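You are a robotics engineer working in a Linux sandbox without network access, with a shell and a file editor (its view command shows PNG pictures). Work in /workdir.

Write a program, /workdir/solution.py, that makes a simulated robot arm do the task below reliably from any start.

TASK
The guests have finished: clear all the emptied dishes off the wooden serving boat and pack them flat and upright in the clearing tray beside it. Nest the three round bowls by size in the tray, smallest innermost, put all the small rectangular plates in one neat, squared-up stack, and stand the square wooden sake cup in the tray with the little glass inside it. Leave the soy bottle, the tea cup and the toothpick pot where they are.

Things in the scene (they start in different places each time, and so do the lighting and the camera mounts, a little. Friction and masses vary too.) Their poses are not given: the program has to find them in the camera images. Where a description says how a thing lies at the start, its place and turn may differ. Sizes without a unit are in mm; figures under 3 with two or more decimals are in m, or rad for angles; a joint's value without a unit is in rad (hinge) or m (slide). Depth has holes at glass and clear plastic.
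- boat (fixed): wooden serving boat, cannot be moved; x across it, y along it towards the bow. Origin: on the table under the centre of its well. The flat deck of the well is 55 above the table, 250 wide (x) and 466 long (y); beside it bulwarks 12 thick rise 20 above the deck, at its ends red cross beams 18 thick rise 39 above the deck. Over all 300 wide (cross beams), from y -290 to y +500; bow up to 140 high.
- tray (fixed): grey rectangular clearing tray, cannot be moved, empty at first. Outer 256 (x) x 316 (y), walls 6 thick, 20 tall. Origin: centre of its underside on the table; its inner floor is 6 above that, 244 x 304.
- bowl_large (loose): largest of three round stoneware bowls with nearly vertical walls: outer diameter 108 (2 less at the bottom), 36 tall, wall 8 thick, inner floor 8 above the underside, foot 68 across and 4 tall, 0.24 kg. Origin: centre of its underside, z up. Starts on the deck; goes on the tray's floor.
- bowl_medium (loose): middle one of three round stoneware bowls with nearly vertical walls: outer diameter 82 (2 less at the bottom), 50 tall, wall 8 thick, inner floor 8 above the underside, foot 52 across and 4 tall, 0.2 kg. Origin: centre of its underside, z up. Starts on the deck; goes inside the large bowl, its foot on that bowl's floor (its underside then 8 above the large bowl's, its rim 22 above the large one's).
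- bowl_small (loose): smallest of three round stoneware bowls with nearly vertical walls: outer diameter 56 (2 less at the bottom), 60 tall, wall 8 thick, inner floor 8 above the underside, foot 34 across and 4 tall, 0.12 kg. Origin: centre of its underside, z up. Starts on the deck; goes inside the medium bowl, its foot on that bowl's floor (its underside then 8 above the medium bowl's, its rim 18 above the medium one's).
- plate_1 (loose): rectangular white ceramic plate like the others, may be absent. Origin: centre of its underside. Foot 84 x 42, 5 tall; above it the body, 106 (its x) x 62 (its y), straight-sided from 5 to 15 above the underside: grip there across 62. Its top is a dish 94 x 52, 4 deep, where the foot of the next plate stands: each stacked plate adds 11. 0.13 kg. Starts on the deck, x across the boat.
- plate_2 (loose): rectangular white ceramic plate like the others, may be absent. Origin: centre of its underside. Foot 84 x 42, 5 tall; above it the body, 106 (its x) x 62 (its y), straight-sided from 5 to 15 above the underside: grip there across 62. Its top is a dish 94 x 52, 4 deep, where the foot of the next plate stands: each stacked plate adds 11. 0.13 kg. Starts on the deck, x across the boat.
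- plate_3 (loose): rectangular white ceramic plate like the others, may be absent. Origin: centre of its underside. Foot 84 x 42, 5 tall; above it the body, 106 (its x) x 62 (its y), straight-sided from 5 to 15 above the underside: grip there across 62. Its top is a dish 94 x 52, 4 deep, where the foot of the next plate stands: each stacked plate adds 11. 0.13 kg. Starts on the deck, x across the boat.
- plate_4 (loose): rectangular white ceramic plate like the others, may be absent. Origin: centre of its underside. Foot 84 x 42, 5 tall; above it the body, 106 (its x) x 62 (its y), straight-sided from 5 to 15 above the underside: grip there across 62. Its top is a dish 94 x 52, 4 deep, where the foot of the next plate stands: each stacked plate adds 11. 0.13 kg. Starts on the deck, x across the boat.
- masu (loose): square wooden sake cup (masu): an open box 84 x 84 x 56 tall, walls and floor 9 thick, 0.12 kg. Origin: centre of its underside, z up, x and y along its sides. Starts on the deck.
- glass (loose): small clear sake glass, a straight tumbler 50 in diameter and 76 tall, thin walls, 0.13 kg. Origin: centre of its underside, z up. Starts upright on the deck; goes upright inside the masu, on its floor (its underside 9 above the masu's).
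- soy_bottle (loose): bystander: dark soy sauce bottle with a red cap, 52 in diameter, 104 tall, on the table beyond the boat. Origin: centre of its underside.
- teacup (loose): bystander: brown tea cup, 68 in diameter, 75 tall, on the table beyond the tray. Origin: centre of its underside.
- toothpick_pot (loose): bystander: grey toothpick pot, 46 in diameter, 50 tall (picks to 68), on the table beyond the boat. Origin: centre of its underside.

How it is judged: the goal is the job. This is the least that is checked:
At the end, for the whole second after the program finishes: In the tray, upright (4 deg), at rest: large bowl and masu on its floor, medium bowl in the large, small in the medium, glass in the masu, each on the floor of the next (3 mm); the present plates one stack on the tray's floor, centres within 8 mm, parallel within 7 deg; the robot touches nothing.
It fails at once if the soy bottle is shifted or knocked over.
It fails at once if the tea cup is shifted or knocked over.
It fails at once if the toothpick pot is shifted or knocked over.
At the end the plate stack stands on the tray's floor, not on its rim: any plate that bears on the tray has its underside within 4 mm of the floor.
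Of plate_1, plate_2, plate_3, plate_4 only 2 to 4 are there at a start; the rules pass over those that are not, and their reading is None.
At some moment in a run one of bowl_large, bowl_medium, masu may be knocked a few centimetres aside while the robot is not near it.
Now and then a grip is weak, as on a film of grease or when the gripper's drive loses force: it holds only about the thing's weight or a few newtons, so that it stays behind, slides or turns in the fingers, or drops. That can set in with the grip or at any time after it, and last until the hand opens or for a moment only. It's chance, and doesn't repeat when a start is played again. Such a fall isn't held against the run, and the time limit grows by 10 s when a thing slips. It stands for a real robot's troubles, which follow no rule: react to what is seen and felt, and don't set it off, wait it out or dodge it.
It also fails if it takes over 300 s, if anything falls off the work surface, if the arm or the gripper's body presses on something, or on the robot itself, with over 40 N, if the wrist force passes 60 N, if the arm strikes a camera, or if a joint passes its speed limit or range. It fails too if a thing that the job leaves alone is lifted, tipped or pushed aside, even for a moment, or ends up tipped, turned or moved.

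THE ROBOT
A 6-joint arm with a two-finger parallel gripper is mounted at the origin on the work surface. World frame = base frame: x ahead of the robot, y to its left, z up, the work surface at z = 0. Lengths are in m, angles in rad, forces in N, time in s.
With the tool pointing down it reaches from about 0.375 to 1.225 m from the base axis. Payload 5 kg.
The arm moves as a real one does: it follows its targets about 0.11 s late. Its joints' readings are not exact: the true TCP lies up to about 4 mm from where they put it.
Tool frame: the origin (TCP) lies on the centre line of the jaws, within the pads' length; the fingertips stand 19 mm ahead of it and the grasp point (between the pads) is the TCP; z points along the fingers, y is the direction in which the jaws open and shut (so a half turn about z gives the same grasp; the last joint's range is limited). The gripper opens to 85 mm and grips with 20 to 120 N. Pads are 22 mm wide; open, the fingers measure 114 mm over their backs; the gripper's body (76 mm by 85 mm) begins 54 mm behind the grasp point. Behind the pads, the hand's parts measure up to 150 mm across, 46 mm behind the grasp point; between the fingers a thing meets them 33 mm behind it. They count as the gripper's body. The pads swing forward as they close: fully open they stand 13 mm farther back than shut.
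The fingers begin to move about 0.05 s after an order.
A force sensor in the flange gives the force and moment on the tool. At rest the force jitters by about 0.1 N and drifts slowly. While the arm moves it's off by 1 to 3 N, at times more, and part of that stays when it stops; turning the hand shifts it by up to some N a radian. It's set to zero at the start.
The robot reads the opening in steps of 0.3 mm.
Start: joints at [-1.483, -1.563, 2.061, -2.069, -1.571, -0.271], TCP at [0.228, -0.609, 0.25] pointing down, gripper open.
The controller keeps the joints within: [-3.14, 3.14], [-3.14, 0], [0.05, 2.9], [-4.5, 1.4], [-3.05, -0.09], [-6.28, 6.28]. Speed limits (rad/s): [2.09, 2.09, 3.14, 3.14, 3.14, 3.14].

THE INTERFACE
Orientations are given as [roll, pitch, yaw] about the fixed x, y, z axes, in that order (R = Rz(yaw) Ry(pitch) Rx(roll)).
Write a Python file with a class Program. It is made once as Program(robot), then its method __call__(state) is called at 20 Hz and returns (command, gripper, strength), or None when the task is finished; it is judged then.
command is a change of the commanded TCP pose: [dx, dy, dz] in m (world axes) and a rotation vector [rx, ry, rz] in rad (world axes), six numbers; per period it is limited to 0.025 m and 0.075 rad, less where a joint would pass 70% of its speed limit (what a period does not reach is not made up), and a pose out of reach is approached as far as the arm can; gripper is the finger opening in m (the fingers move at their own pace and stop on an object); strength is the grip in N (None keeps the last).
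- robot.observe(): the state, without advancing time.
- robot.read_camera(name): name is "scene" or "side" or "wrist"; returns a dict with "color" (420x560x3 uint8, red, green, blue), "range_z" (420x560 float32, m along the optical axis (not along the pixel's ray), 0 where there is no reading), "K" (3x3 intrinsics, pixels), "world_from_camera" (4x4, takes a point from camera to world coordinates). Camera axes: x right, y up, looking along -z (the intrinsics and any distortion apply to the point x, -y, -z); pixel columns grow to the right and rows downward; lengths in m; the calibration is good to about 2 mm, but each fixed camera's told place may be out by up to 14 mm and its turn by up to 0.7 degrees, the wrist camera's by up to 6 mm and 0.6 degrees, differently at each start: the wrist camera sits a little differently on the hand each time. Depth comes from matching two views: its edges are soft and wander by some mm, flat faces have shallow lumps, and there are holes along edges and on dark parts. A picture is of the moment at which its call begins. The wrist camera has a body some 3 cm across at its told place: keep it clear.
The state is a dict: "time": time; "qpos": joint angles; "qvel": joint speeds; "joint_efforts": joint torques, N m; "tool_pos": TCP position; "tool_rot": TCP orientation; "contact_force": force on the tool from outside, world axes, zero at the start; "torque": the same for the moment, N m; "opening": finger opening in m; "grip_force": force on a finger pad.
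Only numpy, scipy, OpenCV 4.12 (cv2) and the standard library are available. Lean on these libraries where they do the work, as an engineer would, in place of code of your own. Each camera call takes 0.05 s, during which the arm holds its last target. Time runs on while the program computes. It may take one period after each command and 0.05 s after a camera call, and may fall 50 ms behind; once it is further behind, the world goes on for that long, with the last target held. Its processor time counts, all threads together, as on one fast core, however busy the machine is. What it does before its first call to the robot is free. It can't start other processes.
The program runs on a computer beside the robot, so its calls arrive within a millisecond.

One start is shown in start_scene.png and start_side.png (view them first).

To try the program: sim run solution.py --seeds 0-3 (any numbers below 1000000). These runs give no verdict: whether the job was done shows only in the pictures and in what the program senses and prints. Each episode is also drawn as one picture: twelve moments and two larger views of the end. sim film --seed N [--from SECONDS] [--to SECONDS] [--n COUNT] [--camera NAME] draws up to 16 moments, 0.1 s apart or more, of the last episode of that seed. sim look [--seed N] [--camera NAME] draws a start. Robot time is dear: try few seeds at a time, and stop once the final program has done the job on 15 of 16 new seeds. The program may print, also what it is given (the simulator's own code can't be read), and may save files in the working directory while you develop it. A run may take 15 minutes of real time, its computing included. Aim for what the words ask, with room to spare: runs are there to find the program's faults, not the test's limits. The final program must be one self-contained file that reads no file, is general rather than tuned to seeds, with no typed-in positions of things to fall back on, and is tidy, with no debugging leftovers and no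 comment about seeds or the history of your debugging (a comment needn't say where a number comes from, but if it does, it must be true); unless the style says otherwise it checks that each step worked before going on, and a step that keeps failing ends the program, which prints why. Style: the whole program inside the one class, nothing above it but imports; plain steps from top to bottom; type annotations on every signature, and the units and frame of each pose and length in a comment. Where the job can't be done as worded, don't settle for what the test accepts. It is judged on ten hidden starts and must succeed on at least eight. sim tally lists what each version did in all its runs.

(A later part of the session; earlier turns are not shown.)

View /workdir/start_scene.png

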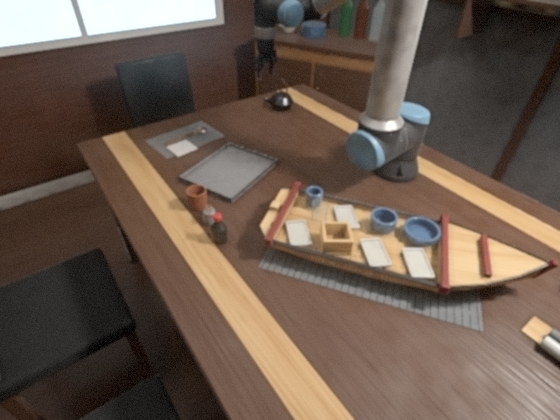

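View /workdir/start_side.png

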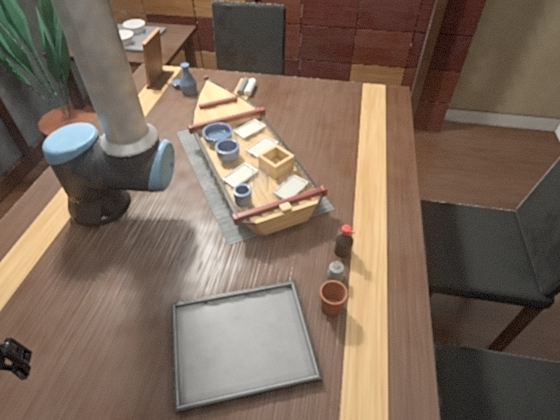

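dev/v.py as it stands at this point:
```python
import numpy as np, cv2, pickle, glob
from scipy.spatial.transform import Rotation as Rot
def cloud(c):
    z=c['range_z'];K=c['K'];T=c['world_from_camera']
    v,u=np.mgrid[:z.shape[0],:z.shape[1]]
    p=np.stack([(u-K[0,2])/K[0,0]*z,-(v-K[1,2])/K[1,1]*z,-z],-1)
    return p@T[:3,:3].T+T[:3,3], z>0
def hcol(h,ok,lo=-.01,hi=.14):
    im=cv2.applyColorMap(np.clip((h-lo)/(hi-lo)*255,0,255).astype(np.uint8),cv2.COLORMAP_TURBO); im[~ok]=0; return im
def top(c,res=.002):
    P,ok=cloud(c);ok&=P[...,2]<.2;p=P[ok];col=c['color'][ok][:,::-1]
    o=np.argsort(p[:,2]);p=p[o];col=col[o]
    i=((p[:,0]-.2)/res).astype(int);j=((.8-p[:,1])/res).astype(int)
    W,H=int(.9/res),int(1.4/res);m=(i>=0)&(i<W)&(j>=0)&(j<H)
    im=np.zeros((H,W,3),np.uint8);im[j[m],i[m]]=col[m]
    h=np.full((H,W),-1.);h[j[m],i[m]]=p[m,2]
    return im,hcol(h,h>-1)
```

```bash
cd /workdir; cat > solution.py <<'E'
from dataclasses import dataclass
from typing import Any, Generator, NamedTuple

import cv2
import numpy as np
from scipy.ndimage import gaussian_filter1d
from scipy.optimize import least_squares
from scipy.spatial.transform import Rotation


class Program:
    """Clears the dishes off the serving boat and packs them in the tray.

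    Lengths are in m, angles in rad, forces in N, times in s. A pose is a 4x4 matrix. Poses
    and points are in the world frame unless a comment names another. A thing's own frame
    has its origin in the centre of its underside, z up. Methods that return Steps move the
    robot: they yield one command a period.
    """

    Steps = Generator[np.ndarray, None, Any]

    class Shape(NamedTuple):
        """An open vessel on a foot; m, in its own frame."""
        half: tuple[float, float]  # outer half sizes in x and y
        height: float
        wall: tuple[float, float]  # wall thickness in x and y
        floor: float  # inner floor above the underside
        foot: tuple[float, float, float]  # half sizes in x and y, height
        turns: int  # like positions in a full turn about z; 0 if round
        grip_depth: float = 0.0  # fingertips below the rim when it is held

    class View(NamedTuple):
        """One depth picture."""
        depth: np.ndarray  # m along the optical axis, 0 in holes
        intrinsics: np.ndarray  # pixels
        camera: np.ndarray  # pose; x right, y down, z ahead
        points: np.ndarray  # m, world; without soft edges and without the hand

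    class Grasp(NamedTuple):
        """A way to take hold of a thing."""
        tool: np.ndarray  # pose of the tool
        width: float  # m, of the thing between the pads
        opening: float  # m, on the way in
        cost: float  # no unit; the lower the better

    @dataclass(eq=False)
    class Thing:
        """A dish and what is known of it."""
        kind: str
        pose: np.ndarray  # where it was last seen
        lost: bool = False
        failures: int = 0

    SHAPES = {
        "boat": Shape((0.137, 0.251), 0.075, (0.012, 0.018), 0.055, (0.1, 0.2, 0.0), 2),
        "tray": Shape((0.128, 0.158), 0.020, (0.006, 0.006), 0.006, (0.1, 0.1, 0.0), 2),
        "masu": Shape((0.042, 0.042), 0.056, (0.009, 0.009), 0.009, (0.04, 0.04, 0.0), 4, 0.024),
        "glass": Shape((0.025, 0.025), 0.076, (0.003, 0.003), 0.006, (0.02, 0.02, 0.0), 0, 0.022),
        "bowl_large": Shape((0.054, 0.054), 0.036, (0.008, 0.008), 0.008, (0.034, 0.034, 0.004), 0, 0.021),
        "bowl_medium": Shape((0.041, 0.041), 0.050, (0.008, 0.008), 0.008, (0.026, 0.026, 0.004), 0, 0.017),
        "bowl_small": Shape((0.028, 0.028), 0.060, (0.008, 0.008), 0.008, (0.017, 0.017, 0.004), 0, 0.014),
        "plate": Shape((0.053, 0.031), 0.015, (0.006, 0.005), 0.011, (0.042, 0.021, 0.005), 2, 0.009),
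    }
    # Tall things go first, which makes room for the hand beside the low plates.
    ORDER = ("masu", "glass", "bowl_large", "bowl_medium", "bowl_small", "plate")
    GOES_IN = {"glass": "masu", "bowl_medium": "bowl_large", "bowl_small": "bowl_medium"}
    # Packing plan: x, y in m in the tray's frame, whose y points away from the robot.
    SLOTS = {"bowl_large": (-0.055, 0.080), "masu": (0.065, 0.080), "plate": (0.0, -0.080)}

    PERIOD = 0.05  # s
    FULL_OPENING = 0.085  # m
    STRENGTH = 60.0  # N
    NEAREST_REACH = 0.38  # m from the base axis
    DOWN = np.diag([1.0, -1.0, -1.0, 1.0])  # pose of a tool that points down
    MAX_FAILURES = 5  # for each dish

    def __init__(self, robot: Any) -> None:
        self.robot = robot
        self.skins = {kind: self.sample_skin(kind) for kind in self.SHAPES}
        self.steps = self.clear_the_boat()
        self.state: dict[str, Any] = {}
        self.command = np.eye(4)  # commanded pose of the tool
        self.opening = self.FULL_OPENING  # m, commanded
        self.hand_eye = np.eye(4)  # correction of the wrist camera's told pose, tool frame
        self.boat = np.eye(4)  # pose
        self.tray = np.eye(4)  # pose
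        self.scenery = np.zeros((0, 3))  # m, world: points on all that is not a dish
        self.things: list[Program.Thing] = []
        self.stack: list[Program.Thing] = []  # plates stacked in the tray, lowest first
        self.held: Program.Thing | None = None
        self.in_hand = np.eye(4)  # pose of the held thing, tool frame
        self.held_width = 0.0  # m, opening at which it was gripped

    def __call__(self, state: dict[str, Any]) -> tuple[np.ndarray, float, float] | None:
        self.state = state
        try:
            return next(self.steps), self.opening, self.STRENGTH
        except StopIteration:
            self.say("done: all dishes are packed")
        except RuntimeError as reason:
            self.say(f"giving up: {reason}")
        return None

    def say(self, text: str) -> None:
        print(f"{self.state['time']:6.1f} s  {text}")

    # ------------------------------------------------------------------ the job

    def clear_the_boat(self) -> Steps:
        self.command = self.tool()
        self.find_boat_and_tray()
        yield from self.calibrate_on_tray()
        yield from self.survey_deck()
        while self.unpacked():
            while self.unpacked():
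                thing = self.next_thing()
                trouble = yield from self.transfer(thing)
                self.say(f"{thing.kind}: {trouble or 'packed'}")
                thing.failures += bool(trouble)
                if thing.failures >= self.MAX_FAILURES:
                    raise RuntimeError(f"{thing.kind} failed {thing.failures} times, last: {trouble}")
            yield from self.inspect_tray()

    def transfer(self, thing: Thing) -> Steps:
        """Brings one dish to its place. Returns what went wrong, or None."""
        trouble = yield from self.pick(thing)
        if trouble:
            return trouble
        trouble = yield from self.place(thing)
        if trouble:
            return trouble
        yield from self.look_at(thing)
        if thing.kind == "plate" and self.seated(thing):
            self.stack.append(thing)
        return None if self.packed(thing) else "not seated in its place"

    def find_boat_and_tray(self) -> None:
        """Rough poses of boat and tray, and all that stands around them, from the fixed cameras."""
        views = [self.levelled(self.capture(name)) for name in ("scene", "side")]
        for kind in ("boat", "tray"):
            matches = [self.match(view.points, kind, 0.0, 0.007) for view in views]
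            score, pose = max(matches, key=lambda match: match[0])
            if score < 0.4:
                raise RuntimeError(f"the fixed cameras do not show the {kind}")
            if pose[:2, 1] @ pose[:2, 3] < 0:
                pose = pose @ self.pose(yaw=np.pi)
            setattr(self, kind, pose)
        points = np.vstack([view.points for view in views])
        keep = (points[:, 2] > 0.03) & (np.hypot(*points[:, :2].T) > 0.32)
        keep &= ~self.over(points, "boat", self.boat, 0.04) & ~self.over(points, "tray", self.tray, 0.02)
        self.scenery = np.unique(np.round(points[keep], 2), axis=0)

    def calibrate_on_tray(self) -> Steps:
        """Corrects the wrist camera's pose: by views of the tray, and by a touch of its floor."""
        centre = self.tray[:2, 3]
        yaw = self.yaw(self.tray)
        yaw -= np.pi * np.round((yaw - self.yaw(self.command)) / np.pi)
        tools, seen = [], []  # poses of the tool, and of the tray in the tool's frame
        for turn, height in ((0.0, 0.30), (np.pi / 2, 0.30), (np.pi, 0.24)):
            yield from self.travel(self.pose((*centre, height), yaw + turn) @ self.DOWN)
            view = self.capture("wrist")
            if not tools:
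                self.tray = self.refind_fixture(view, "tray", self.tray)
            self.tray = self.fit(view.points, "tray", self.tray, (0.012, 0.005))
            if self.agreement(view, "tray", self.tray)[0] < 0.8:
                raise RuntimeError("the wrist camera does not show the tray")
            tools.append(self.tool())
            seen.append(np.linalg.inv(self.tool()) @ self.tray)
        corners = np.array([(x, y, 0.0) for x in (-0.1, 0.1) for y in (-0.1, 0.1)])  # m, tray frame

        def disagreement(change: np.ndarray) -> np.ndarray:
            spots = np.array([self.apply(tool @ self.nudge(change) @ tray, corners)
                              for tool, tray in zip(tools, seen)])
            return np.r_[(spots - spots.mean(0)).ravel(), 0.05 * change[:3], 0.03 * change[3:]]

        self.hand_eye = self.nudge(least_squares(disagreement, np.zeros(6)).x)
        self.tray = tools[-1] @ self.hand_eye @ seen[-1]

        floor = self.apply(self.tray, np.array([0.0, 0.0, self.SHAPES["tray"].floor]))
        touch = self.pose(floor + (0, 0, self.tip(self.opening)), yaw + np.pi) @ self.DOWN
        yield from self.move(self.raised(touch, 0.010), 0.25)
        if not (yield from self.feel(self.raised(touch, -0.010), 0.007)):
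            raise RuntimeError("the fingertips did not find the tray's floor")
        error = self.state["tool_pos"][2] - touch[2, 3]  # m by which the camera sees things too low
        self.hand_eye = self.pose((0, 0, -error)) @ self.hand_eye
        self.tray = self.raised(self.tray, error)
        yield from self.move(self.raised(touch, 0.15), 0.3)

    def survey_deck(self) -> Steps:
        """Finds the boat exactly and lists the dishes, from views along the deck."""
        yaw = self.yaw(self.boat) + (0 if self.boat[:2, 0] @ self.boat[:2, 3] > 0 else np.pi)
        for index, (along, height) in enumerate(((0.0, 0.36), (0.11, 0.28), (-0.11, 0.28))):
            above = self.pose(self.apply(self.boat, np.array([0, along, height])), yaw)
            yield from self.travel(above @ self.pose((-0.03, 0, 0)) @ self.DOWN)
            view = self.look()
            if index == 0:
                self.boat = self.refind_fixture(view, "boat", self.boat)
            points = view.points[self.over(view.points, "boat", self.boat, -0.012)]
            for kind in self.ORDER:
                while kind == "plate" or not self.named(kind):
                    pose = self.detect(view, points, kind, [self.boat[2, 3] + self.SHAPES["boat"].floor])
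                    if pose is None:
                        break
                    self.things.append(self.Thing(kind, pose))
        missing = [kind for kind in self.ORDER if not self.named(kind)]
        if missing:
            raise RuntimeError(f"not found on the deck: {', '.join(missing)}")
        self.say("on the deck: " + ", ".join(thing.kind for thing in self.things))

    def inspect_tray(self) -> Steps:
        """Looks once more at all that is packed, as it may have been knocked since."""
        for thing in (self.named("bowl_large"), self.named("masu"), self.stack[-1]):
            yield from self.look_at(thing)

    def pick(self, thing: Thing) -> Steps:
        """Takes the thing and lifts it clear. Returns what went wrong, or None."""
        for _ in range(3):
            expected = thing.pose
            yield from self.look_at(thing, self.yaw(self.best_grasp(thing)[0].tool))
            if thing.lost:
                yield from self.search(thing)
            elif np.linalg.norm(thing.pose[:3, 3] - expected[:3, 3]) < 0.015:
                break
        if thing.lost:
            return "not found"
        grasp, room = self.best_grasp(thing)
        if room < 0.0005:
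            return "no room for the fingers"
        self.opening = grasp.opening
        before = grasp.tool @ self.pose((0, 0, -self.SHAPES[thing.kind].grip_depth - 0.012))
        yield from self.travel(before, thing)
        if not (yield from self.move(grasp.tool, 0.05, limit=6.0)):
            yield from self.move(before, 0.1)
            return "the fingers met something on the way in"
        yield from self.set_fingers(0.0)
        if abs(self.state["opening"] - grasp.width) > 0.006:
            yield from self.set_fingers(grasp.opening)
            yield from self.move(before, 0.1)
            return "the fingers closed to the wrong width"
        self.held, self.held_width = thing, self.state["opening"]
        self.in_hand = np.linalg.inv(self.tool()) @ thing.pose
        yield from self.move(self.raised(self.command, 0.03), 0.12)
        self.look()
        if not self.held:
            yield from self.let_go(grasp.opening)
            return "it stayed behind or slipped out on lifting"
        return None

    def place(self, thing: Thing) -> Steps:
        """Carries the held thing to its place and sets it down. Returns what went wrong, or None."""
        base = self.base_of(thing)
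        for _ in range(3):
            # Stop short of the place, where the camera sees past the held thing.
            goal, _ = self.best_place(thing)
            tool = goal @ np.linalg.inv(self.in_hand)
            short = self.raised(tool, 0.04) @ self.pose((-0.06, 0, 0))
            yield from self.travel(short, stay_clear=True)
            self.look()
            if not self.held:
                yield from self.let_go(self.held_width + 0.014)
                return "dropped on the way"
            if base and base.lost:
                yield from self.search(base)
                continue
            goal, room = self.best_place(thing)
            trouble = yield from self.set_down(goal)
            if not self.held:
                return trouble
            self.say(f"{thing.kind}: {trouble}")
        raise RuntimeError(f"{thing.kind} cannot be set down in its place")

    def set_down(self, goal: np.ndarray) -> Steps:
        """Lowers the held thing to the goal pose and lets go once it stands. Returns trouble or None."""
        thing = self.held
        tool = goal @ np.linalg.inv(self.in_hand)
        yield from self.travel(self.raised(tool, 0.012), stay_clear=True)
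        self.look()
        if self.held:
            tool = goal @ np.linalg.inv(self.in_hand)
            above = tool.copy()
            above[2, 3] = self.command[2, 3]
            yield from self.move(above, 0.05)
            free = yield from self.move(self.raised(tool, 0.004), 0.07, limit=6.0)
            if free and self.held:
                yield from self.feel(self.raised(tool, -0.003), 0.006)
        if not self.held:
            yield from self.let_go(self.held_width + 0.012)
            return "slipped out above its place"
        if self.state["tool_pos"][2] - tool[2, 3] > 0.003:
            yield from self.move(above, 0.1)
            return "met something on the way down"
        yield from self.let_go(self.held_width + 0.012)
        return None

    def let_go(self, opening: float) -> Steps:
        """Opens the fingers to the opening (m) and draws them back."""
        if self.held:
            self.held.pose = self.tool() @ self.in_hand
        self.held = None
        yield from self.set_fingers(min(opening, self.FULL_OPENING))
        yield from self.move(self.command @ self.pose((0, 0, -0.035)), 0.15)

    def search(self, thing: Thing) -> Steps:
        """Looks for a thing that is not where it was expected."""
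        for height in (0.22, 0.34):
            above = self.pose((*thing.pose[:2, 3], height), self.yaw(self.command))
            yield from self.travel(above @ self.pose((-0.03, 0, 0)) @ self.DOWN)
            view = self.look()
            if thing.lost:
                self.refind(view, thing, 0.3)
            if not thing.lost:
                return

    # ------------------------------------------------------------------ what goes where

    def named(self, kind: str) -> Thing | None:
        return next((thing for thing in self.things if thing.kind == kind), None)

    def base_of(self, thing: Thing) -> Thing | None:
        """The dish that the thing goes in or on; None for the tray's floor."""
        if thing.kind == "plate":
            below = self.stack[:self.stack.index(thing)] if thing in self.stack else self.stack
            return below[-1] if below else None
        return self.named(self.GOES_IN.get(thing.kind, ""))

    def seated(self, thing: Thing) -> bool:
        """Whether the thing stands upright on the floor of what it goes in."""
        base = self.base_of(thing)
        kind, pose = (base.kind, base.pose) if base else ("tray", self.tray)
        relative = np.linalg.inv(pose) @ thing.pose  # pose in the frame of what it goes in
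        if thing.lost or self.tilt(thing.pose) > 0.05 or abs(relative[2, 3] - self.SHAPES[kind].floor) > 0.003:
            return False
        if base and kind == "plate":
            return np.hypot(*relative[:2, 3]) < 0.004 and abs(np.sin(self.yaw(relative))) < 0.05
        return bool(self.over(thing.pose[:3, 3], kind, pose, -0.025))

    def packed(self, thing: Thing) -> bool:
        if thing.kind == "plate":
            return thing in self.stack
        base = self.base_of(thing)
        return self.seated(thing) and (base is None or self.packed(base))

    def unpacked(self) -> list[Thing]:
        while self.stack and not self.seated(self.stack[-1]):
            self.stack.pop()
        return [thing for thing in self.things if not self.packed(thing)]

    def next_thing(self) -> Thing:
        """The first dish whose place is ready and which the fingers can get at; strays come first."""
        ready = [thing for thing in self.unpacked() if not self.base_of(thing) or self.packed(self.base_of(thing))]
        ready.sort(key=lambda thing: (not thing.lost, self.ORDER.index(thing.kind),
                                      np.linalg.norm(thing.pose[:2, 3] - self.tray[:2, 3])))
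        rooms = []
        for thing in ready:
            rooms.append(self.best_grasp(thing)[1])
            if thing.lost or rooms[-1] > 0.003:
                return thing
        return ready[int(np.argmax(rooms))]

    def grasps(self, thing: Thing) -> list[Grasp]:
        """All ways to take the thing from its open side: across it, or by its wall."""
        shape = self.SHAPES[thing.kind]
        pose = self.upright(thing.pose) if self.tilt(thing.pose) < 0.05 else thing.pose
        holds = []  # m: offset along the tool's y in the thing's frame, width; cost
        if 2 * shape.half[1] < 0.07:
            holds.append((0.0, 2 * shape.half[1], 0.0))
        if shape.wall[1] > 0.007:
            cost = 3.0 if holds else 0.0
            holds += [(side * (shape.half[1] - shape.wall[1] / 2), shape.wall[1] + 0.001, cost) for side in (1, -1)]
        shifts = {"plate": (0.0, 0.012, -0.012, 0.024, -0.024), "masu": (0.0, 0.01, -0.01)}.get(thing.kind, (0.0,))
        grasps = []
        for yaw in np.linspace(0, 2 * np.pi, shape.turns or 24, endpoint=False):
            for offset, width, cost in holds:
                height = shape.height - shape.grip_depth + self.tip(width)
                for shift in shifts:
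                    tool = pose @ self.pose(yaw=yaw) @ self.pose((shift, offset, height)) @ self.DOWN
                    total = cost + 150 * abs(shift) + self.effort(tool)
                    grasps += [self.Grasp(tool, width, width + 0.016, total),
                               self.Grasp(tool, width, width + 0.009, total + 2.0)]
        return grasps

    def best_grasp(self, thing: Thing) -> tuple[Grasp, float]:
        """The cheapest grasp with ample room around the hand, and that room in m."""
        points = self.near(self.obstacles(thing), thing.pose[:3, 3], 0.17)
        points = points[points[:, 2] > thing.pose[2, 3] + 0.007]
        best, best_room, best_cost = None, 0.0, np.inf
        for grasp in sorted(self.grasps(thing), key=lambda grasp: grasp.cost):
            if grasp.cost >= best_cost:
                break
            room = self.hand_distance(points, grasp.tool, grasp.opening).min(initial=1.0)
            cost = grasp.cost + self.crowding(room)
            if cost < best_cost:
                best, best_room, best_cost = grasp, room, cost
        return best, best_room

    def best_place(self, thing: Thing) -> tuple[np.ndarray, float]:
        """The pose at which to set the held thing down, and the room around it and the hand in m."""
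        shape, base = self.SHAPES[thing.kind], self.base_of(thing)
        if base:
            spots = [(self.upright(self.raised(base.pose, self.SHAPES[base.kind].floor)), 0.0)]
        else:
            grid = np.arange(-0.045, 0.046, 0.015)
            spots = [(self.upright(self.tray @ self.pose((*np.add(self.SLOTS[thing.kind], (x, y)),
                                                          self.SHAPES["tray"].floor))), 200 * np.hypot(x, y))
                     for x in grid for y in grid]
        hand = np.linalg.inv(self.in_hand)  # pose of the tool, frame of the thing
        turns = [self.pose(yaw=yaw) for yaw in np.linspace(0, 2 * np.pi, shape.turns or 24, endpoint=False)]
        points = self.near(self.obstacles(thing, base), spots[len(spots) // 2][0][:3, 3], 0.22)
        points = points[points[:, 2] > spots[0][0][2, 3] + 0.007]
        best, best_room, best_cost = None, 0.0, np.inf
        for spot, detour in sorted(spots, key=lambda spot: spot[1]):
            if detour >= best_cost:
                break
            local = self.apply(np.linalg.inv(spot), points)
            own_room = 1.0 if base else self.outline(local, shape.half, shape.turns).min(initial=1.0)
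            for effort, goal in sorted(((self.effort(spot @ turn @ hand), spot @ turn) for turn in turns),
                                       key=lambda option: option[0]):
                if detour + effort + self.crowding(own_room) >= best_cost:
                    break
                hand_room = self.hand_distance(points, goal @ hand, self.held_width + 0.012).min(initial=1.0)
                cost = detour + effort + self.crowding(own_room) + self.crowding(hand_room)
                if cost < best_cost:
                    best, best_room, best_cost = goal, min(own_room, hand_room), cost
        return best, best_room

    def effort(self, tool: np.ndarray) -> float:
        """Cost of a tool pose: the turn to reach it, and nearness to the base when stopping short of it."""
        short = tool[:2, 3] - 0.06 * tool[:2, 0]
        radius = min(np.hypot(*tool[:2, 3]), np.hypot(*short))
        return 0.5 * abs(self.turn_to(tool)) + 100 * max(0.0, self.NEAREST_REACH + 0.01 - radius)

    @staticmethod
    def crowding(room: float) -> float:
        """Cost of having only so much room (m)."""
        return 500 * max(0.0, 0.010 - room) + 4000 * max(0.0, 0.003 - room)

    def obstacles(self, *leave_out: Thing | None) -> np.ndarray:
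        """Points (m, world) on all that the hand could meet."""
        beam = np.mgrid[-0.15:0.151:0.004, 0.233:0.29:0.008, 0.064:0.095:0.01].reshape(3, -1).T  # m, boat frame
        parts = [self.scenery, self.apply(self.boat, np.vstack([beam, beam * (1, -1, 1)]))]
        for kind, pose in (("boat", self.boat), ("tray", self.tray)):
            parts.append(self.apply(pose, self.skins[kind][0]))
        parts += [self.apply(thing.pose, self.skins[thing.kind][0]) for thing in self.things
                  if thing not in leave_out and thing is not self.held]
        return np.vstack(parts)

    # ------------------------------------------------------------------ seeing

    def capture(self, name: str) -> View:
        picture = self.robot.read_camera(name)
        depth, intrinsics = cv2.medianBlur(picture["range_z"], 3), picture["K"]
        camera = picture["world_from_camera"] @ self.DOWN
        tool = self.tool()
        if name == "wrist":
            camera = tool @ self.hand_eye @ np.linalg.inv(tool) @ camera
        # Soft edges show as surfaces that run almost along the line of sight.
        slope = cv2.magnitude(cv2.Sobel(depth, -1, 1, 0, ksize=5), cv2.Sobel(depth, -1, 0, 1, ksize=5)) / 128
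        rows, columns = np.nonzero(slope * intrinsics[0, 0] < 2.5 * depth)
        ranges = depth[rows, columns]
        rays = np.c_[(columns - intrinsics[0, 2]) / intrinsics[0, 0], (rows - intrinsics[1, 2]) / intrinsics[1, 1],
                     np.ones(len(rows))]
        points = self.apply(camera, rays * ranges[:, None])
        if name == "wrist":
            keep = ranges > 0.19
            keep[~keep] = self.hand_distance(points[~keep], tool, self.state["opening"]) > 0.003
        else:
            keep = (abs(points[:, 2] - 0.08) < 0.12) & (np.hypot(*points[:, :2].T) < 1.15) & (points[:, 0] > 0)
        return self.View(depth, intrinsics, camera, points[keep])

    @staticmethod
    def levelled(view: View) -> View:
        """The view with its points' heights taken from the table as it appears in it."""
        table = view.points[::20][abs(view.points[::20, 2]) < 0.03]
        plane = least_squares(lambda p: table[:, :2] @ p[:2] + p[2] - table[:, 2], np.zeros(3),
                              loss="cauchy", f_scale=0.003).x
        points = view.points.copy()
        points[:, 2] -= points[:, :2] @ plane[:2] + plane[2]
        return view._replace(points=points)

    def look_at(self, thing: Thing, yaw: float | None = None) -> Steps:
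        """Measures the thing from straight above, the empty hand turned to the yaw (rad, world)."""
        shape = self.SHAPES[thing.kind]
        above = self.pose(thing.pose[:3, 3] + (0, 0, shape.height + 0.12), self.yaw(self.command) if yaw is None else yaw)
        yield from self.travel(above @ self.pose((-0.04, 0, 0)) @ self.DOWN, stay_clear=True, opening=self.FULL_OPENING)
        self.look(thing)

    def look(self, subject: Thing | None = None) -> View:
        """Takes a wrist picture and brings the poses of the dishes in it up to date."""
        view = self.capture("wrist")
        if self.held:
            self.check_hold(view)
        for thing in self.things:
            if thing is self.held or thing in self.stack[:-1]:
                continue
            share, visible = self.agreement(view, thing.kind, thing.pose)
            if thing is not subject and (visible < 0.35 or (share > 0.93 and not thing.lost)):
                continue
            pose = self.refine(view, self.unexplained(self.near(view.points, thing.pose[:3, 3], 0.1), thing),
                               thing.kind, thing.pose)
            if pose is None:
                self.refind(view, thing, 0.14)
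            elif thing is subject or thing.lost or np.linalg.norm(pose[:3, 3] - thing.pose[:3, 3]) > 0.002:
                thing.pose, thing.lost = pose, False
        return view

    def check_hold(self, view: View) -> None:
        """Measures how the held thing sits in the fingers, or notes that it is gone."""
        thing, tool = self.held, self.tool()
        thing.pose = tool @ self.in_hand
        points = self.unexplained(self.near(view.points, thing.pose[:3, 3], 0.1), thing)
        for slide in (0.0, 0.008):  # m along the fingers
            start = tool @ self.pose((0, 0, slide)) @ self.in_hand
            pose = self.refine(view, points, thing.kind, start, standing=False)
            if pose is not None:
                thing.pose, self.in_hand = pose, np.linalg.inv(tool) @ pose
                return
        self.held, thing.lost = None, True

    def refind(self, view: View, thing: Thing, radius: float) -> None:
        """Seeks the thing within the radius (m) of where it was, and marks it lost if it is not there."""
        levels = [self.boat[2, 3] + self.SHAPES["boat"].floor, self.tray[2, 3] + self.SHAPES["tray"].floor,
                  self.tray[2, 3]]
        if not thing.lost:
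            levels.insert(0, thing.pose[2, 3])
        pose = self.detect(view, self.near(view.points, thing.pose[:3, 3], radius), thing.kind, levels, thing)
        thing.lost = pose is None
        if pose is not None:
            thing.pose = pose

    def refind_fixture(self, view: View, kind: str, rough: np.ndarray) -> np.ndarray:
        """The pose of the boat or the tray, the same way round as its rough pose."""
        points = view.points[self.over(view.points, kind, rough, 0.06)]
        score, pose = self.match(points, kind, 0.0, 0.009 if kind == "boat" else 0.007)
        if score < 0.4:
            raise RuntimeError(f"the wrist camera does not show the {kind}")
        pose = self.fit(points, kind, pose, (0.012, 0.005))
        return pose if pose[:3, 0] @ rough[:3, 0] > 0 else pose @ self.pose(yaw=np.pi)

    def detect(self, view: View, points: np.ndarray, kind: str, levels: list[float],
               thing: Thing | None = None) -> np.ndarray | None:
        """The pose of a dish of the kind that stands at one of the levels (m, world z), or None."""
        points = self.unexplained(points, thing)
        for level in levels:
            if kind == "glass":
                starts = self.glass_starts(view, level)
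            elif len(points):
                score, start = self.match(points, kind, level, 0.004)
                starts = [start] if score > 0.4 else []
            else:
                starts = []
            for start in starts:
                pose = self.refine(view, points, kind, start)
                if pose is not None:
                    return pose
        return None

    def unexplained(self, points: np.ndarray, thing: Thing | None) -> np.ndarray:
        """The points (m, world) that lie neither on boat or tray nor on a known dish other than the thing."""
        for kind, pose in (("boat", self.boat), ("tray", self.tray)):
            floor = pose[2, 3] + self.SHAPES[kind].floor
            points = points[~(self.over(points, kind, pose, 0.0) & (points[:, 2] < floor + 0.004))]
        points = points[points[:, 2] > self.tray[2, 3] + 0.005]
        for other in self.things:
            if other is not thing and not other.lost and other.kind != "glass":
                keep = (abs(points[:, 0] - other.pose[0, 3]) > 0.07) | (abs(points[:, 1] - other.pose[1, 3]) > 0.07)
                keep[~keep] = self.distance(self.apply(np.linalg.inv(other.pose), points[~keep]), other.kind) > 0.002
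                points = points[keep]
        return points

    def refine(self, view: View, points: np.ndarray, kind: str, start: np.ndarray,
               standing: bool = True) -> np.ndarray | None:
        """The pose near the start pose that fits the picture, or None if the picture denies it."""
        if kind == "glass":
            return self.fit_glass(view, start, standing)
        pose = self.fit(points, kind, start, (0.010, 0.004))
        share, visible = self.agreement(view, kind, pose)
        support = (abs(self.distance(self.apply(np.linalg.inv(pose), points), kind)) < 0.002).sum()
        return pose if share > 0.85 and visible > 0.2 and support > 300 else None

    def match(self, points: np.ndarray, kind: str, level: float, slack: float) -> tuple[float, np.ndarray]:
        """Score and pose of the best match of the upright shape, its underside at the level (m, world z).

        Heights within the slack (m) count as equal.
        """
        shape = self.SHAPES[kind]
        cell = max(0.002, max(shape.half) / 32)  # m
        corner = points[:, :2].min(0) - 0.03
        heights = self.height_map(points, corner, points[:, :2].max(0) + 0.03, cell) - level
        rim = (abs(heights - shape.height) < slack).astype(np.float32)
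        floor = (abs(heights - shape.floor) < slack).astype(np.float32)
        reach = int(np.hypot(*shape.half) / cell) + 5
        grid = np.mgrid[-reach:reach + 1, -reach:reach + 1, 0:1].reshape(3, -1).T * cell
        best = (-np.inf, np.eye(4))
        for yaw in np.arange(0, 2 * np.pi / shape.turns, 0.06) if shape.turns else [0.0]:
            local = self.apply(self.pose(yaw=-yaw), grid)
            outer = self.outline(local, shape.half, shape.turns).reshape(2 * reach + 1, -1)
            inner = self.outline(local, np.subtract(shape.half, shape.wall), shape.turns).reshape(outer.shape)
            ring, moat, inside = (outer < 0) & (inner > 0), abs(outer - 3 * cell) < cell, inner < -cell
            scores = (cv2.filter2D(rim, -1, ring / ring.sum() - moat / moat.sum(), borderType=cv2.BORDER_CONSTANT)
                      + cv2.filter2D(floor, -1, 0.4 * inside / inside.sum(), borderType=cv2.BORDER_CONSTANT))
            _, score, _, (column, row) = cv2.minMaxLoc(scores)
            if score > best[0]:
                best = (score, self.pose((*(corner + (np.array([row, column]) + 0.5) * cell), level), yaw))
        return best

    def fit(self, points: np.ndarray, kind: str, pose: np.ndarray, bands: tuple[float, ...]) -> np.ndarray:
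        """Moves the pose onto the points that lie within each of the bands (m) of the shape in turn."""
        shape = self.SHAPES[kind]
        for band in bands:
            local = self.apply(np.linalg.inv(pose), points)
            local = local[(abs(local[:, :2]) < np.add(shape.half, band)).all(1)]
            local = local[abs(self.distance(local, kind)) < band]
            if len(local) < 50:
                break
            # The floor says little about where the thing is: most samples go to walls and rim.
            on_floor = self.outline(local, np.subtract(shape.half, shape.wall), shape.turns) < -0.006
            local = np.vstack([part[::len(part) // count + 1]
                               for part, count in ((local[on_floor], 300), (local[~on_floor], 1200))])
            change = least_squares(
                lambda change: np.r_[self.distance(self.apply(self.nudge(change), local), kind),
                                     0.02 * change[:3], 0.005 * change[3:]],
                np.zeros(6), loss="cauchy", f_scale=band / 3, x_scale=[1, 1, 1, 20, 20, 20], ftol=1e-3, max_nfev=15).x
            pose = pose @ np.linalg.inv(self.nudge(change))
        return pose

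    def agreement(self, view: View, kind: str, pose: np.ndarray) -> tuple[float, float]:
        """How much of the shape's surface in sight is where the pose puts it, and how much is in sight."""
        points, normals = self.skins[kind]
        points = self.apply(np.linalg.inv(view.camera) @ pose, points)
        normals = normals @ (view.camera[:3, :3].T @ pose[:3, :3]).T
        points = points[(normals * points).sum(1) < -0.6 * np.linalg.norm(points, axis=1)]
        columns, rows = np.round(self.project(view, points)).astype(int).T
        inside = (columns >= 0) & (columns < view.depth.shape[1]) & (rows >= 0) & (rows < view.depth.shape[0])
        measured, expected = view.depth[rows[inside], columns[inside]], points[inside, 2]
        if kind == "glass":
            hits = (measured == 0).sum()
        else:
            hits = (abs(measured - expected) < 0.004).sum()
        misses = (measured > expected + 0.004).sum()
        return hits / max(hits + misses, 1), (hits + misses) / max(len(points), 1)

    @staticmethod
    def holes(view: View) -> list[np.ndarray]:
        """Outlines (pixels) of the large holes in the depth picture."""
        disc = cv2.getStructuringElement(cv2.MORPH_ELLIPSE, (13, 13))
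        mask = cv2.morphologyEx((view.depth == 0).astype(np.uint8), cv2.MORPH_OPEN, disc)
        outlines = cv2.findContours(mask, cv2.RETR_EXTERNAL, cv2.CHAIN_APPROX_NONE)[0]
        return [outline[:, 0] for outline in outlines if cv2.contourArea(outline) > 500]

    def glass_starts(self, view: View, level: float) -> list[np.ndarray]:
        """Poses of an upright glass at the level (m, world z) behind each large hole."""
        starts = []
        for outline in self.holes(view):
            ray = view.camera[:3, :3] @ np.linalg.solve(view.intrinsics, [*outline.mean(0), 1.0])
            middle = view.camera[:3, 3] + ray * (level + self.SHAPES["glass"].height / 2 - view.camera[2, 3]) / ray[2]
            starts.append(self.pose((*middle[:2], level)))
        return starts

    def fit_glass(self, view: View, start: np.ndarray, standing: bool) -> np.ndarray | None:
        """The glass's pose from the outline of the hole it leaves in the depth picture, or None."""
        shape = self.SHAPES["glass"]
        angles = np.linspace(0, 2 * np.pi, 48, endpoint=False)
        rims = np.array([(shape.half[0] * np.cos(angle), shape.half[0] * np.sin(angle), height)
                         for height in (0, shape.height) for angle in angles])  # m, glass frame
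        seen = np.linalg.inv(view.camera) @ start  # pose, camera frame
        middle = self.project(view, self.apply(seen, rims)).mean(0)
        outline = max(self.holes(view), key=lambda hole: cv2.pointPolygonTest(hole, tuple(middle), True), default=None)
        if outline is None:
            return None
        # Leave out where the picture's border or something nearer cuts the outline.
        nearest = cv2.erode(np.where(view.depth > 0, view.depth, np.float32(9)), np.ones((9, 9), np.uint8))
        free = nearest[outline[:, 1], outline[:, 0]] > self.apply(seen, rims)[:, 2].min() + 0.02
        free &= ((outline > 2) & (outline < np.subtract(view.depth.shape[::-1], 3))).all(1)
        outline = outline[free][::2]
        if len(outline) < 25:
            return None

        def gaps(change: np.ndarray) -> np.ndarray:
            """Pixels by which the outline's points lie outside the glass's silhouette."""
            pixels = self.project(view, self.apply(seen @ self.nudge(change), rims))
            hull = pixels[cv2.convexHull(pixels.astype(np.float32), returnPoints=False)[:, 0]]
            normals = (np.roll(hull, -1, 0) - hull)[:, ::-1] * (1, -1)
            normals /= np.linalg.norm(normals, axis=1)[:, None]
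            return (outline @ normals.T - (hull * normals).sum(1)).max(1)

        free_axes = np.eye(6)[:2 if standing else 5]
        change = np.zeros(len(free_axes))
        for scale in (4.0, 1.0):  # pixels
            change = least_squares(lambda x: np.r_[gaps(x @ free_axes), (x @ free_axes) * (50, 50, 100, 20, 20, 20)],
                                   change, loss="cauchy", f_scale=scale, x_scale="jac", ftol=1e-3, max_nfev=20).x
        pose = start @ self.nudge(change @ free_axes)
        share, visible = self.agreement(view, "glass", pose)
        fits = (abs(gaps(change @ free_axes)) < 2.0).mean() > 0.7 and share > 0.85 and visible > 0.2
        return pose if fits else None

    # ------------------------------------------------------------------ moving

    def travel(self, goal: np.ndarray, target: Thing | None = None, stay_clear: bool = False,
               opening: float | None = None) -> Steps:
        """Takes the tool to the goal pose, over all that lies between but the target.

        With stay_clear it ends above the goal if the goal is close to anything.
        """
        if opening is not None:
            self.opening = opening
        path = self.line(goal)
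        radius = np.hypot(path[:, 0, 3], path[:, 1, 3])
        path[:, :2, 3] *= np.maximum(1, min(self.NEAREST_REACH, radius[0], radius[-1]) / radius)[:, None]
        lowest = self.lowest_heights(path, target)
        if not stay_clear:
            # Come down on the goal along a vertical line.
            end = self.raised(goal, max(0.0, lowest[-1] - goal[2, 3]))
        start_height = max(path[0, 2, 3], lowest[0])
        end_height = max(path[-1, 2, 3], lowest[-1])
        heights = np.maximum(lowest, np.linspace(start_height, end_height, len(path)))
        heights = np.minimum(np.maximum.accumulate(heights), np.maximum.accumulate(heights[::-1])[::-1])
        path[:, 2, 3] = heights
        clear = yield from self.follow(np.concatenate([self.command[None], path]), 0.25 if self.held else 0.4, 20.0)
        if clear and not stay_clear and end_height > goal[2, 3]:
            clear = yield from self.move(goal, 0.15)
        if not clear:
            self.say("the hand met something on its way")
            yield from self.move(self.raised(self.command, 0.04), 0.1)

    def lowest_heights(self, path: np.ndarray, target: Thing | None) -> np.ndarray:
        """For each tool pose, the lowest height (m, world z) at which hand and load pass over everything."""
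        body = np.vstack([np.mgrid[low[0]:high[0]:3j, low[1]:high[1]:5j, low[2]:high[2]:2j].reshape(3, -1).T
                          for low, high in self.hand_boxes(max(self.opening, self.state["opening"]))])  # m, tool frame
        if self.held:
            body = np.vstack([body, self.apply(self.in_hand, self.skins[self.held.kind][0][::7])])
        offsets = body @ path[:, :3, :3].transpose(0, 2, 1)
        spots = offsets[..., :2] + path[:, None, :2, 3]
        cell = 0.005  # m
        corner = spots.min((0, 1)) - 0.03
        ground = self.height_map(self.obstacles(target), corner, spots.max((0, 1)) + 0.03, cell)
        ground = cv2.dilate(np.maximum(ground, 0), cv2.getStructuringElement(cv2.MORPH_ELLIPSE, (9, 9)))
        cells = ((spots - corner) / cell).astype(int)
        return (ground[cells[..., 0], cells[..., 1]] - offsets[..., 2]).max(1) + 0.018

    def move(self, goal: np.ndarray, speed: float, limit: float = 20.0) -> Steps:
        """Moves the tool straight to the goal pose. Returns False if a force over the limit stopped it."""
        return (yield from self.follow(self.line(goal), speed, limit))

    def line(self, goal: np.ndarray) -> np.ndarray:
        """Tool poses from the commanded one straight to the goal pose."""
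        share = np.linspace(0, 1, 60)[:, None]
        turn = np.array([0, 0, self.turn_to(goal)])
        start = Rotation.from_matrix(self.command[:3, :3])
        rest = (Rotation.from_rotvec(-turn) * Rotation.from_matrix(goal[:3, :3]) * start.inv()).as_rotvec()
        path = np.tile(np.eye(4), (len(share), 1, 1))
        path[:, :3, :3] = (Rotation.from_rotvec(share * turn) * Rotation.from_rotvec(share * rest) * start).as_matrix()
        path[:, :3, 3] = self.command[:3, 3] + share * (goal[:3, 3] - self.command[:3, 3])
        return path

    def turn_to(self, goal: np.ndarray) -> float:
        """The shortest turn (rad, about world z) to the goal pose that keeps the last joint in range."""
        turn = (self.yaw(goal) - self.yaw(self.command) + np.pi) % (2 * np.pi) - np.pi
        swing = np.arctan2(goal[1, 3], goal[0, 3]) - np.arctan2(self.command[1, 3], self.command[0, 3])
        joint = self.state["qpos"][5] + swing - turn
        return turn if abs(joint) < 5.4 else turn + 2 * np.pi * np.sign(joint)

    def follow(self, path: np.ndarray, speed: float, limit: float) -> Steps:
        """Runs smoothly along the tool poses at up to the speed (m/s).

        Returns False if a rise of force over the limit (N) stopped it. Stops too if the load is gone.
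        """
        turns = Rotation.from_matrix(path[:, :3, :3])
        spins = (turns[1:] * turns[:-1].inv()).as_rotvec()
        lengths = np.linalg.norm(np.diff(path[:, :3, 3], axis=0), axis=1)
        times = np.r_[0, np.cumsum(np.hypot(lengths / speed, np.linalg.norm(spins, axis=1) / 1.35) + 1e-6)]
        ramp = 6 if speed > 0.2 else 3  # periods
        clock = np.arange(-ramp, times[-1] / self.PERIOD + ramp + 1) * self.PERIOD
        places = gaussian_filter1d(np.interp(clock, times, np.arange(len(path))), ramp / 3, mode="nearest", truncate=3)
        forces = [self.state["contact_force"]]
        for place in places[1:]:
            index = min(int(place), len(spins) - 1)
            share = place - index
            pose = self.nudge(np.r_[0, 0, 0, share * spins[index]]) @ path[index]
            pose[:3, 3] = (1 - share) * path[index, :3, 3] + share * path[index + 1, :3, 3]
            yield self.step_to(pose)
            if np.linalg.norm(self.state["contact_force"] - forces[-6:][0]) > limit:
                yield from self.halt()
                return False
            forces.append(self.state["contact_force"])
            if self.held and self.state["opening"] < self.held_width - 0.005:
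                self.held.pose, self.held.lost = self.tool() @ self.in_hand, True
                self.held = None
                break
        yield from self.settle()
        return True

    def feel(self, goal: np.ndarray, speed: float) -> Steps:
        """Creeps down to the goal pose at the speed (m/s). Returns whether it touched something first."""
        force = self.state["contact_force"][2]
        while self.command[2, 3] > goal[2, 3]:
            yield self.step_to(self.raised(self.command, -speed * self.PERIOD))
            if self.state["contact_force"][2] - force > 3.0:
                yield from self.halt()
                return True
        return False

    def halt(self) -> Steps:
        """Takes the command back to where the tool is, which relieves a contact."""
        tool = self.tool()
        yield self.step_to(self.raised(tool, 0.0001))
        yield np.zeros(6)
        yield np.zeros(6)

    def settle(self) -> Steps:
        """Waits for the arm to come to rest."""
        for _ in range(12):
            yield np.zeros(6)
            if abs(self.state["qvel"]).max() < 0.004:
                break
        self.command = self.tool()

    def set_fingers(self, opening: float) -> Steps:
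        """Orders the opening (m) and waits for the fingers to stop."""
        self.opening = opening
        readings = []
        while len(readings) < 5 or (abs(readings[-1] - readings[-3]) > 0.0004 and len(readings) < 40):
            yield np.zeros(6)
            readings.append(self.state["opening"])

    def step_to(self, pose: np.ndarray) -> np.ndarray:
        """The command that takes the commanded pose to the given one."""
        spin = Rotation.from_matrix(pose[:3, :3] @ self.command[:3, :3].T).as_rotvec()
        step = np.r_[pose[:3, 3] - self.command[:3, 3], spin]
        self.command = pose
        return step

    def tool(self) -> np.ndarray:
        """The measured pose of the tool."""
        pose = self.pose(self.state["tool_pos"])
        pose[:3, :3] = Rotation.from_euler("xyz", self.state["tool_rot"]).as_matrix()
        return pose

    # ------------------------------------------------------------------ geometry

    @staticmethod
    def tip(opening: float) -> float:
        """How far (m, tool z) the fingertips stand ahead of the TCP; they swing on links 57 mm long."""
        link, shut = 0.057, -0.006  # m: the link's length, and its sideways reach with the fingers shut
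        return 0.019 + np.sqrt(link ** 2 - (shut + opening / 2) ** 2) - np.sqrt(link ** 2 - shut ** 2)

    def hand_boxes(self, opening: float) -> list[np.ndarray]:
        """Boxes around the hand, each as its low and high corner; m, tool frame."""
        tip, pad = self.tip(opening), opening / 2
        boxes = [((-0.020, -0.075, -0.16), (0.020, 0.075, -0.040)),  # links
                 ((-0.038, -0.043, -0.16), (0.038, 0.043, -0.054)),  # body
                 ((0.060, -0.025, -0.16), (0.110, 0.025, -0.100))]  # camera
        for side in (1, -1):
            boxes += [((-0.011, side * pad, -0.04), (0.011, side * (pad + 0.0145), tip)),  # finger
                      ((-0.018, side * pad, -0.06), (0.018, side * (pad + 0.032), tip - 0.032))]  # knuckle
        return [np.sort(box, axis=0) for box in boxes]

    def hand_distance(self, points: np.ndarray, tool: np.ndarray, opening: float) -> np.ndarray:
        """Distances (m, negative inside) of world points from the hand at the tool pose and opening (m)."""
        local = self.apply(np.linalg.inv(tool), points).T
        nearest = np.full(len(points), np.inf)
        for low, high in self.hand_boxes(opening):
            nearest = np.minimum(nearest, np.maximum(low[:, None] - local, local - high[:, None]).max(0))
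        return nearest

    @staticmethod
    def outline(local: np.ndarray, half: Any, turns: int) -> np.ndarray:
        """Distances (m, negative inside) of points in a thing's frame from its circle or rectangle."""
        if turns == 0:
            return np.hypot(local[..., 0], local[..., 1]) - half[0]
        return np.maximum(abs(local[..., 0]) - half[0], abs(local[..., 1]) - half[1])

    def distance(self, local: np.ndarray, kind: str) -> np.ndarray:
        """Distances (m, negative inside) of points in a thing's frame from its surface."""
        shape, z = self.SHAPES[kind], local[:, 2]
        body = np.maximum(self.outline(local, shape.half, shape.turns), np.maximum(shape.foot[2] - z, z - shape.height))
        foot = np.maximum(self.outline(local, shape.foot, shape.turns), np.maximum(-z, z - shape.floor))
        hollow = np.maximum(self.outline(local, np.subtract(shape.half, shape.wall), shape.turns), shape.floor - z)
        return np.maximum(np.minimum(body, foot), -hollow)

    def sample_skin(self, kind: str) -> tuple[np.ndarray, np.ndarray]:
        """Points (m) on the shape's surface and their normals, in its own frame."""
        shape = self.SHAPES[kind]
        size = np.array([*shape.half, shape.height / 2]) + 0.002
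        fixed = kind in ("boat", "tray")
        points = np.random.default_rng(0).uniform(-size, size, (int(size.prod() * (6e7 if fixed else 2e8)), 3))
        points[:, 2] += shape.height / 2
        points = points[abs(self.distance(points, kind) + 0.001) < 0.001]
        distances = self.distance(points, kind)
        normals = np.stack([self.distance(points + 1e-6 * axis, kind) - distances for axis in np.eye(3)], 1) / 1e-6
        points -= normals * distances[:, None]
        keep = points[:, 2] > shape.floor - 0.001 if fixed else np.ones(len(points), bool)
        return points[keep], normals[keep]

    def over(self, points: np.ndarray, kind: str, pose: np.ndarray, margin: float) -> np.ndarray:
        """Which world points lie over the shape's outline, grown by the margin (m)."""
        shape = self.SHAPES[kind]
        return self.outline(self.apply(np.linalg.inv(pose), points), shape.half, shape.turns) < margin

    @staticmethod
    def near(points: np.ndarray, centre: np.ndarray, radius: float) -> np.ndarray:
        """The points within the radius (m) of the centre, seen from above."""
        return points[(points[:, 0] - centre[0]) ** 2 + (points[:, 1] - centre[1]) ** 2 < radius ** 2]

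    @staticmethod
    def height_map(points: np.ndarray, low: np.ndarray, high: np.ndarray, cell: float) -> np.ndarray:
        """Greatest height (m, world z) in each cell between the corners (m, world x, y); -1 if empty."""
        heights = np.full(((high - low) / cell).astype(int) + 1, -1.0)
        points = points[((points[:, :2] > low) & (points[:, :2] < high)).all(1)]
        np.maximum.at(heights, tuple(((points[:, :2] - low) / cell).astype(int).T), points[:, 2])
        return heights

    @staticmethod
    def project(view: View, points: np.ndarray) -> np.ndarray:
        """Pixels (column, row) of points in the camera's frame (m)."""
        return (points / np.maximum(points[:, 2:], 0.01)) @ view.intrinsics[:2].T

    @staticmethod
    def pose(position: Any = (0.0, 0.0, 0.0), yaw: float = 0.0) -> np.ndarray:
        """The pose at the position (m), turned by the yaw (rad) about z."""
        cos, sin = np.cos(yaw), np.sin(yaw)
        return np.array([[cos, -sin, 0, position[0]], [sin, cos, 0, position[1]], [0, 0, 1, position[2]], [0, 0, 0, 1]])

    def nudge(self, change: np.ndarray) -> np.ndarray:
        """The pose for a shift (m) followed in the array by a rotation vector (rad)."""
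        pose = self.pose(change[:3])
        pose[:3, :3] = cv2.Rodrigues(change[3:])[0]
        return pose

    def raised(self, pose: np.ndarray, height: float) -> np.ndarray:
        """The pose moved up by the height (m, world z)."""
        return self.pose((0, 0, height)) @ pose

    def upright(self, pose: np.ndarray) -> np.ndarray:
        """The pose without its tilt."""
        return self.pose(pose[:3, 3], self.yaw(pose))

    @staticmethod
    def yaw(pose: np.ndarray) -> float:
        """The pose's heading (rad about world z), taken from its x axis."""
        return np.arctan2(pose[1, 0], pose[0, 0])

    @staticmethod
    def tilt(pose: np.ndarray) -> float:
        """The angle (rad) between the pose's z axis and the vertical."""
        return np.arccos(np.clip(pose[2, 2], -1, 1))

    @staticmethod
    def apply(pose: np.ndarray, points: np.ndarray) -> np.ndarray:
        """Takes points (m) from the pose's frame to the frame in which the pose is given."""
        return points @ pose[:3, :3].T + pose[:3, 3]
E
cat > dev/off1.py <<'E'
import sys,time; sys.path[:0]=['/workdir','/workdir/dev']
from v import *
from solution import Program
cv2.setNumThreads(1)
np.set_printoptions(precision=4,suppress=True,linewidth=150)
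class R:
    def read_camera(s,n): return s.d[n]
r=R();t=time.time();p=Program(r);print('init',time.time()-t,{k:len(v[0]) for k,v in p.skins.items()})
def f(T): return np.r_[T[:3,3]*1000,np.degrees([p.yaw(T),p.tilt(T)])].round(1)
def use(d): r.d=d;p.state=d['st']
for fn in sorted(glob.glob('data/start*')):
    use(pickle.load(open(fn,'rb')));t=time.time();p.find_boat_and_tray();print(f(p.boat),f(p.tray),len(p.scenery),time.time()-t)
D=pickle.load(open(sorted(glob.glob('data/p1*'))[0],'rb'))
use(D[1]);v=p.capture('wrist');p.tray=p.refind_fixture(v,'tray',p.tray);print(f(p.tray),p.agreement(v,'tray',p.tray))
for d in D[2:7]:
    use(d);t=time.time();v=p.capture('wrist');print('cap',time.time()-t)
    if d is D[2] or d is D[6]: p.boat=p.refind_fixture(v,'boat',p.boat);print('boat',f(p.boat))
    p.things=[];pts=v.points[p.over(v.points,'boat',p.boat,-.012)]
    for k in p.ORDER:
        while k=='plate' or not p.named(k):
            t=time.time();T=p.detect(v,pts,k,[p.boat[2,3]+.055])
            if T is None: print(k,'none',round(time.time()-t,3));break
            p.things.append(p.Thing(k,T));print(k,f(T),np.array(p.agreement(v,k,T)),round(time.time()-t,3))
E
OMP_NUM_THREADS=1 OPENBLAS_NUM_THREADS=1 python3 dev/off1.py
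```

```text
init 0.014744281768798828 {'boat': 2975, 'tray': 1635, 'masu': 2222, 'glass': 1026, 'bowl_large': 1860, 'bowl_medium': 1547, 'bowl_small': 1061, 'plate': 865}
[ 468.1  242.3    0.  -135.3    0. ] [ 495.8 -394.7    0.   -63.1    0. ] 961 0.9726965427398682
[ 538.7  176.4    0.  -142.2    0. ] [ 402.1 -242.2    0.   -66.6    0. ] 1030 0.9445765018463135
[ 408.8 -233.9    5.2  -66.1    2.2] (np.float64(0.6861030126336248), np.float64(0.875))
cap 0.016246557235717773
boat [ 549.5  147.     1.5 -142.2    0.7]
masu [523.3  65.4  56.   32.8   0.9] [0.9894 0.5663] 0.142
glass [621.9   4.7  56.5   0.    0. ] [1. 1.] 0.013
bowl_large [451.1 173.2  57.1   0.    0.7] [0.9644 0.8528] 0.025
bowl_medium [553.9 243.5  56.5   0.    0.4] [0.9641 0.8228] 0.024
bowl_small [569.9 -26.7  54.7   0.    1. ] [0.942  0.4132] 0.026
plate [483.  338.6  57.6  58.8   0.7] [0.9656 1.    ] 0.269
plate [622.7 155.3  55.7  58.4   0.5] [0.975 1.   ] 0.273
plate [383.3 264.   58.4  68.2   1.4] [0.9436 0.9969] 0.263
plate [698.6  60.2  54.6  59.8   0.3] [0.9375 1.    ] 0.263
plate none 0.252
cap 0.010331153869628906
masu [524.6  64.9  55.8  33.5   0.7] [1.     0.3085] 0.129
glass [623.6   0.1  56.5   0.    0. ] [1.    0.722] 0.012
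bowl_large [451.9 172.8  56.9   0.    0.8] [0.9898 0.7935] 0.03
bowl_medium [554.1 245.1  56.3   0.    0.4] [0.9742 0.8186] 0.027
bowl_small none 0.043
plate [624.2 155.5  55.4  58.6   0.6] [0.9781 1.    ] 0.232
plate [484.4 338.4  57.4  59.9   0.8] [0.9625 1.    ] 0.232
plate [385.3 264.3  58.2  68.    1.1] [0.9812 0.794 ] 0.216
plate [699.3  60.3  54.6  60.2   0.4] [0.9878 0.5125] 0.207
plate none 0.171
cap 0.013400793075561523
masu [530.7  67.8  55.5  33.4   0.6] [1.    0.738] 0.113
glass none 0.005
bowl_large [458.  174.9  56.5   0.    0.7] [0.9859 0.7427] 0.026
bowl_medium [559.  246.6  56.3   0.    0.3] [0.9665 0.7553] 0.024
bowl_small none 0.027
plate [629.7 158.7  55.6  58.4   0.6] [0.975 1.   ] 0.197
plate [490.6 341.6  57.4  60.2   0.8] [0.95   0.9668] 0.175
plate [391.7 267.8  57.6  68.6   0.9] [0.9435 0.6294] 0.165
plate none 0.142
cap 0.012008905410766602
masu [533.7  62.   55.9  33.5   0.3] [0.9837 0.738 ] 0.133
glass none 0.014
bowl_large [461.1 168.5  56.5  -0.    0.1] [0.9622 0.8645] 0.033
bowl_medium [561.2 240.8  56.2  -0.    0.3] [0.9831 0.7468] 0.029
bowl_small none 0.036
plate [394.1 261.7  57.1  68.2   0.4] [0.9715 0.9875] 0.232
plate [493.3 335.7  56.9  59.9   0.4] [0.9634 0.9939] 0.23
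plate [633.4 152.9  56.   58.    0.2] [0.9582 0.8969] 0.206
plate [708.6  58.6  55.6  60.1   0.4] [0.9763 0.6571] 0.202
plate none 0.157
cap 0.012346982955932617
boat [ 537.3  174.7    1.5 -142.     0.4]
masu [534.1  63.3  56.2  34.    0.4] [0.9683 0.8554] 0.147
glass [630.4   0.6  56.5   0.    0. ] [0.989 1.   ] 0.012
bowl_large [461.7 168.4  56.7   0.    0.2] [0.9556 0.8949] 0.03
bowl_medium [560.9 240.9  56.4   0.    0.2] [0.9626 0.789 ] 0.025
bowl_small none 0.027
plate [708.2  59.9  55.7  59.6   0.4] [0.9624 0.9969] 0.289
plate [493.1 336.4  57.2  59.5   0.1] [0.9594 1.    ] 0.289
plate [393.3 262.9  57.3  69.4   0.7] [0.9437 1.    ] 0.288
plate [633.4 153.7  56.3  58.    0.2] [0.9342 0.9969] 0.289
plate none 0.281
```

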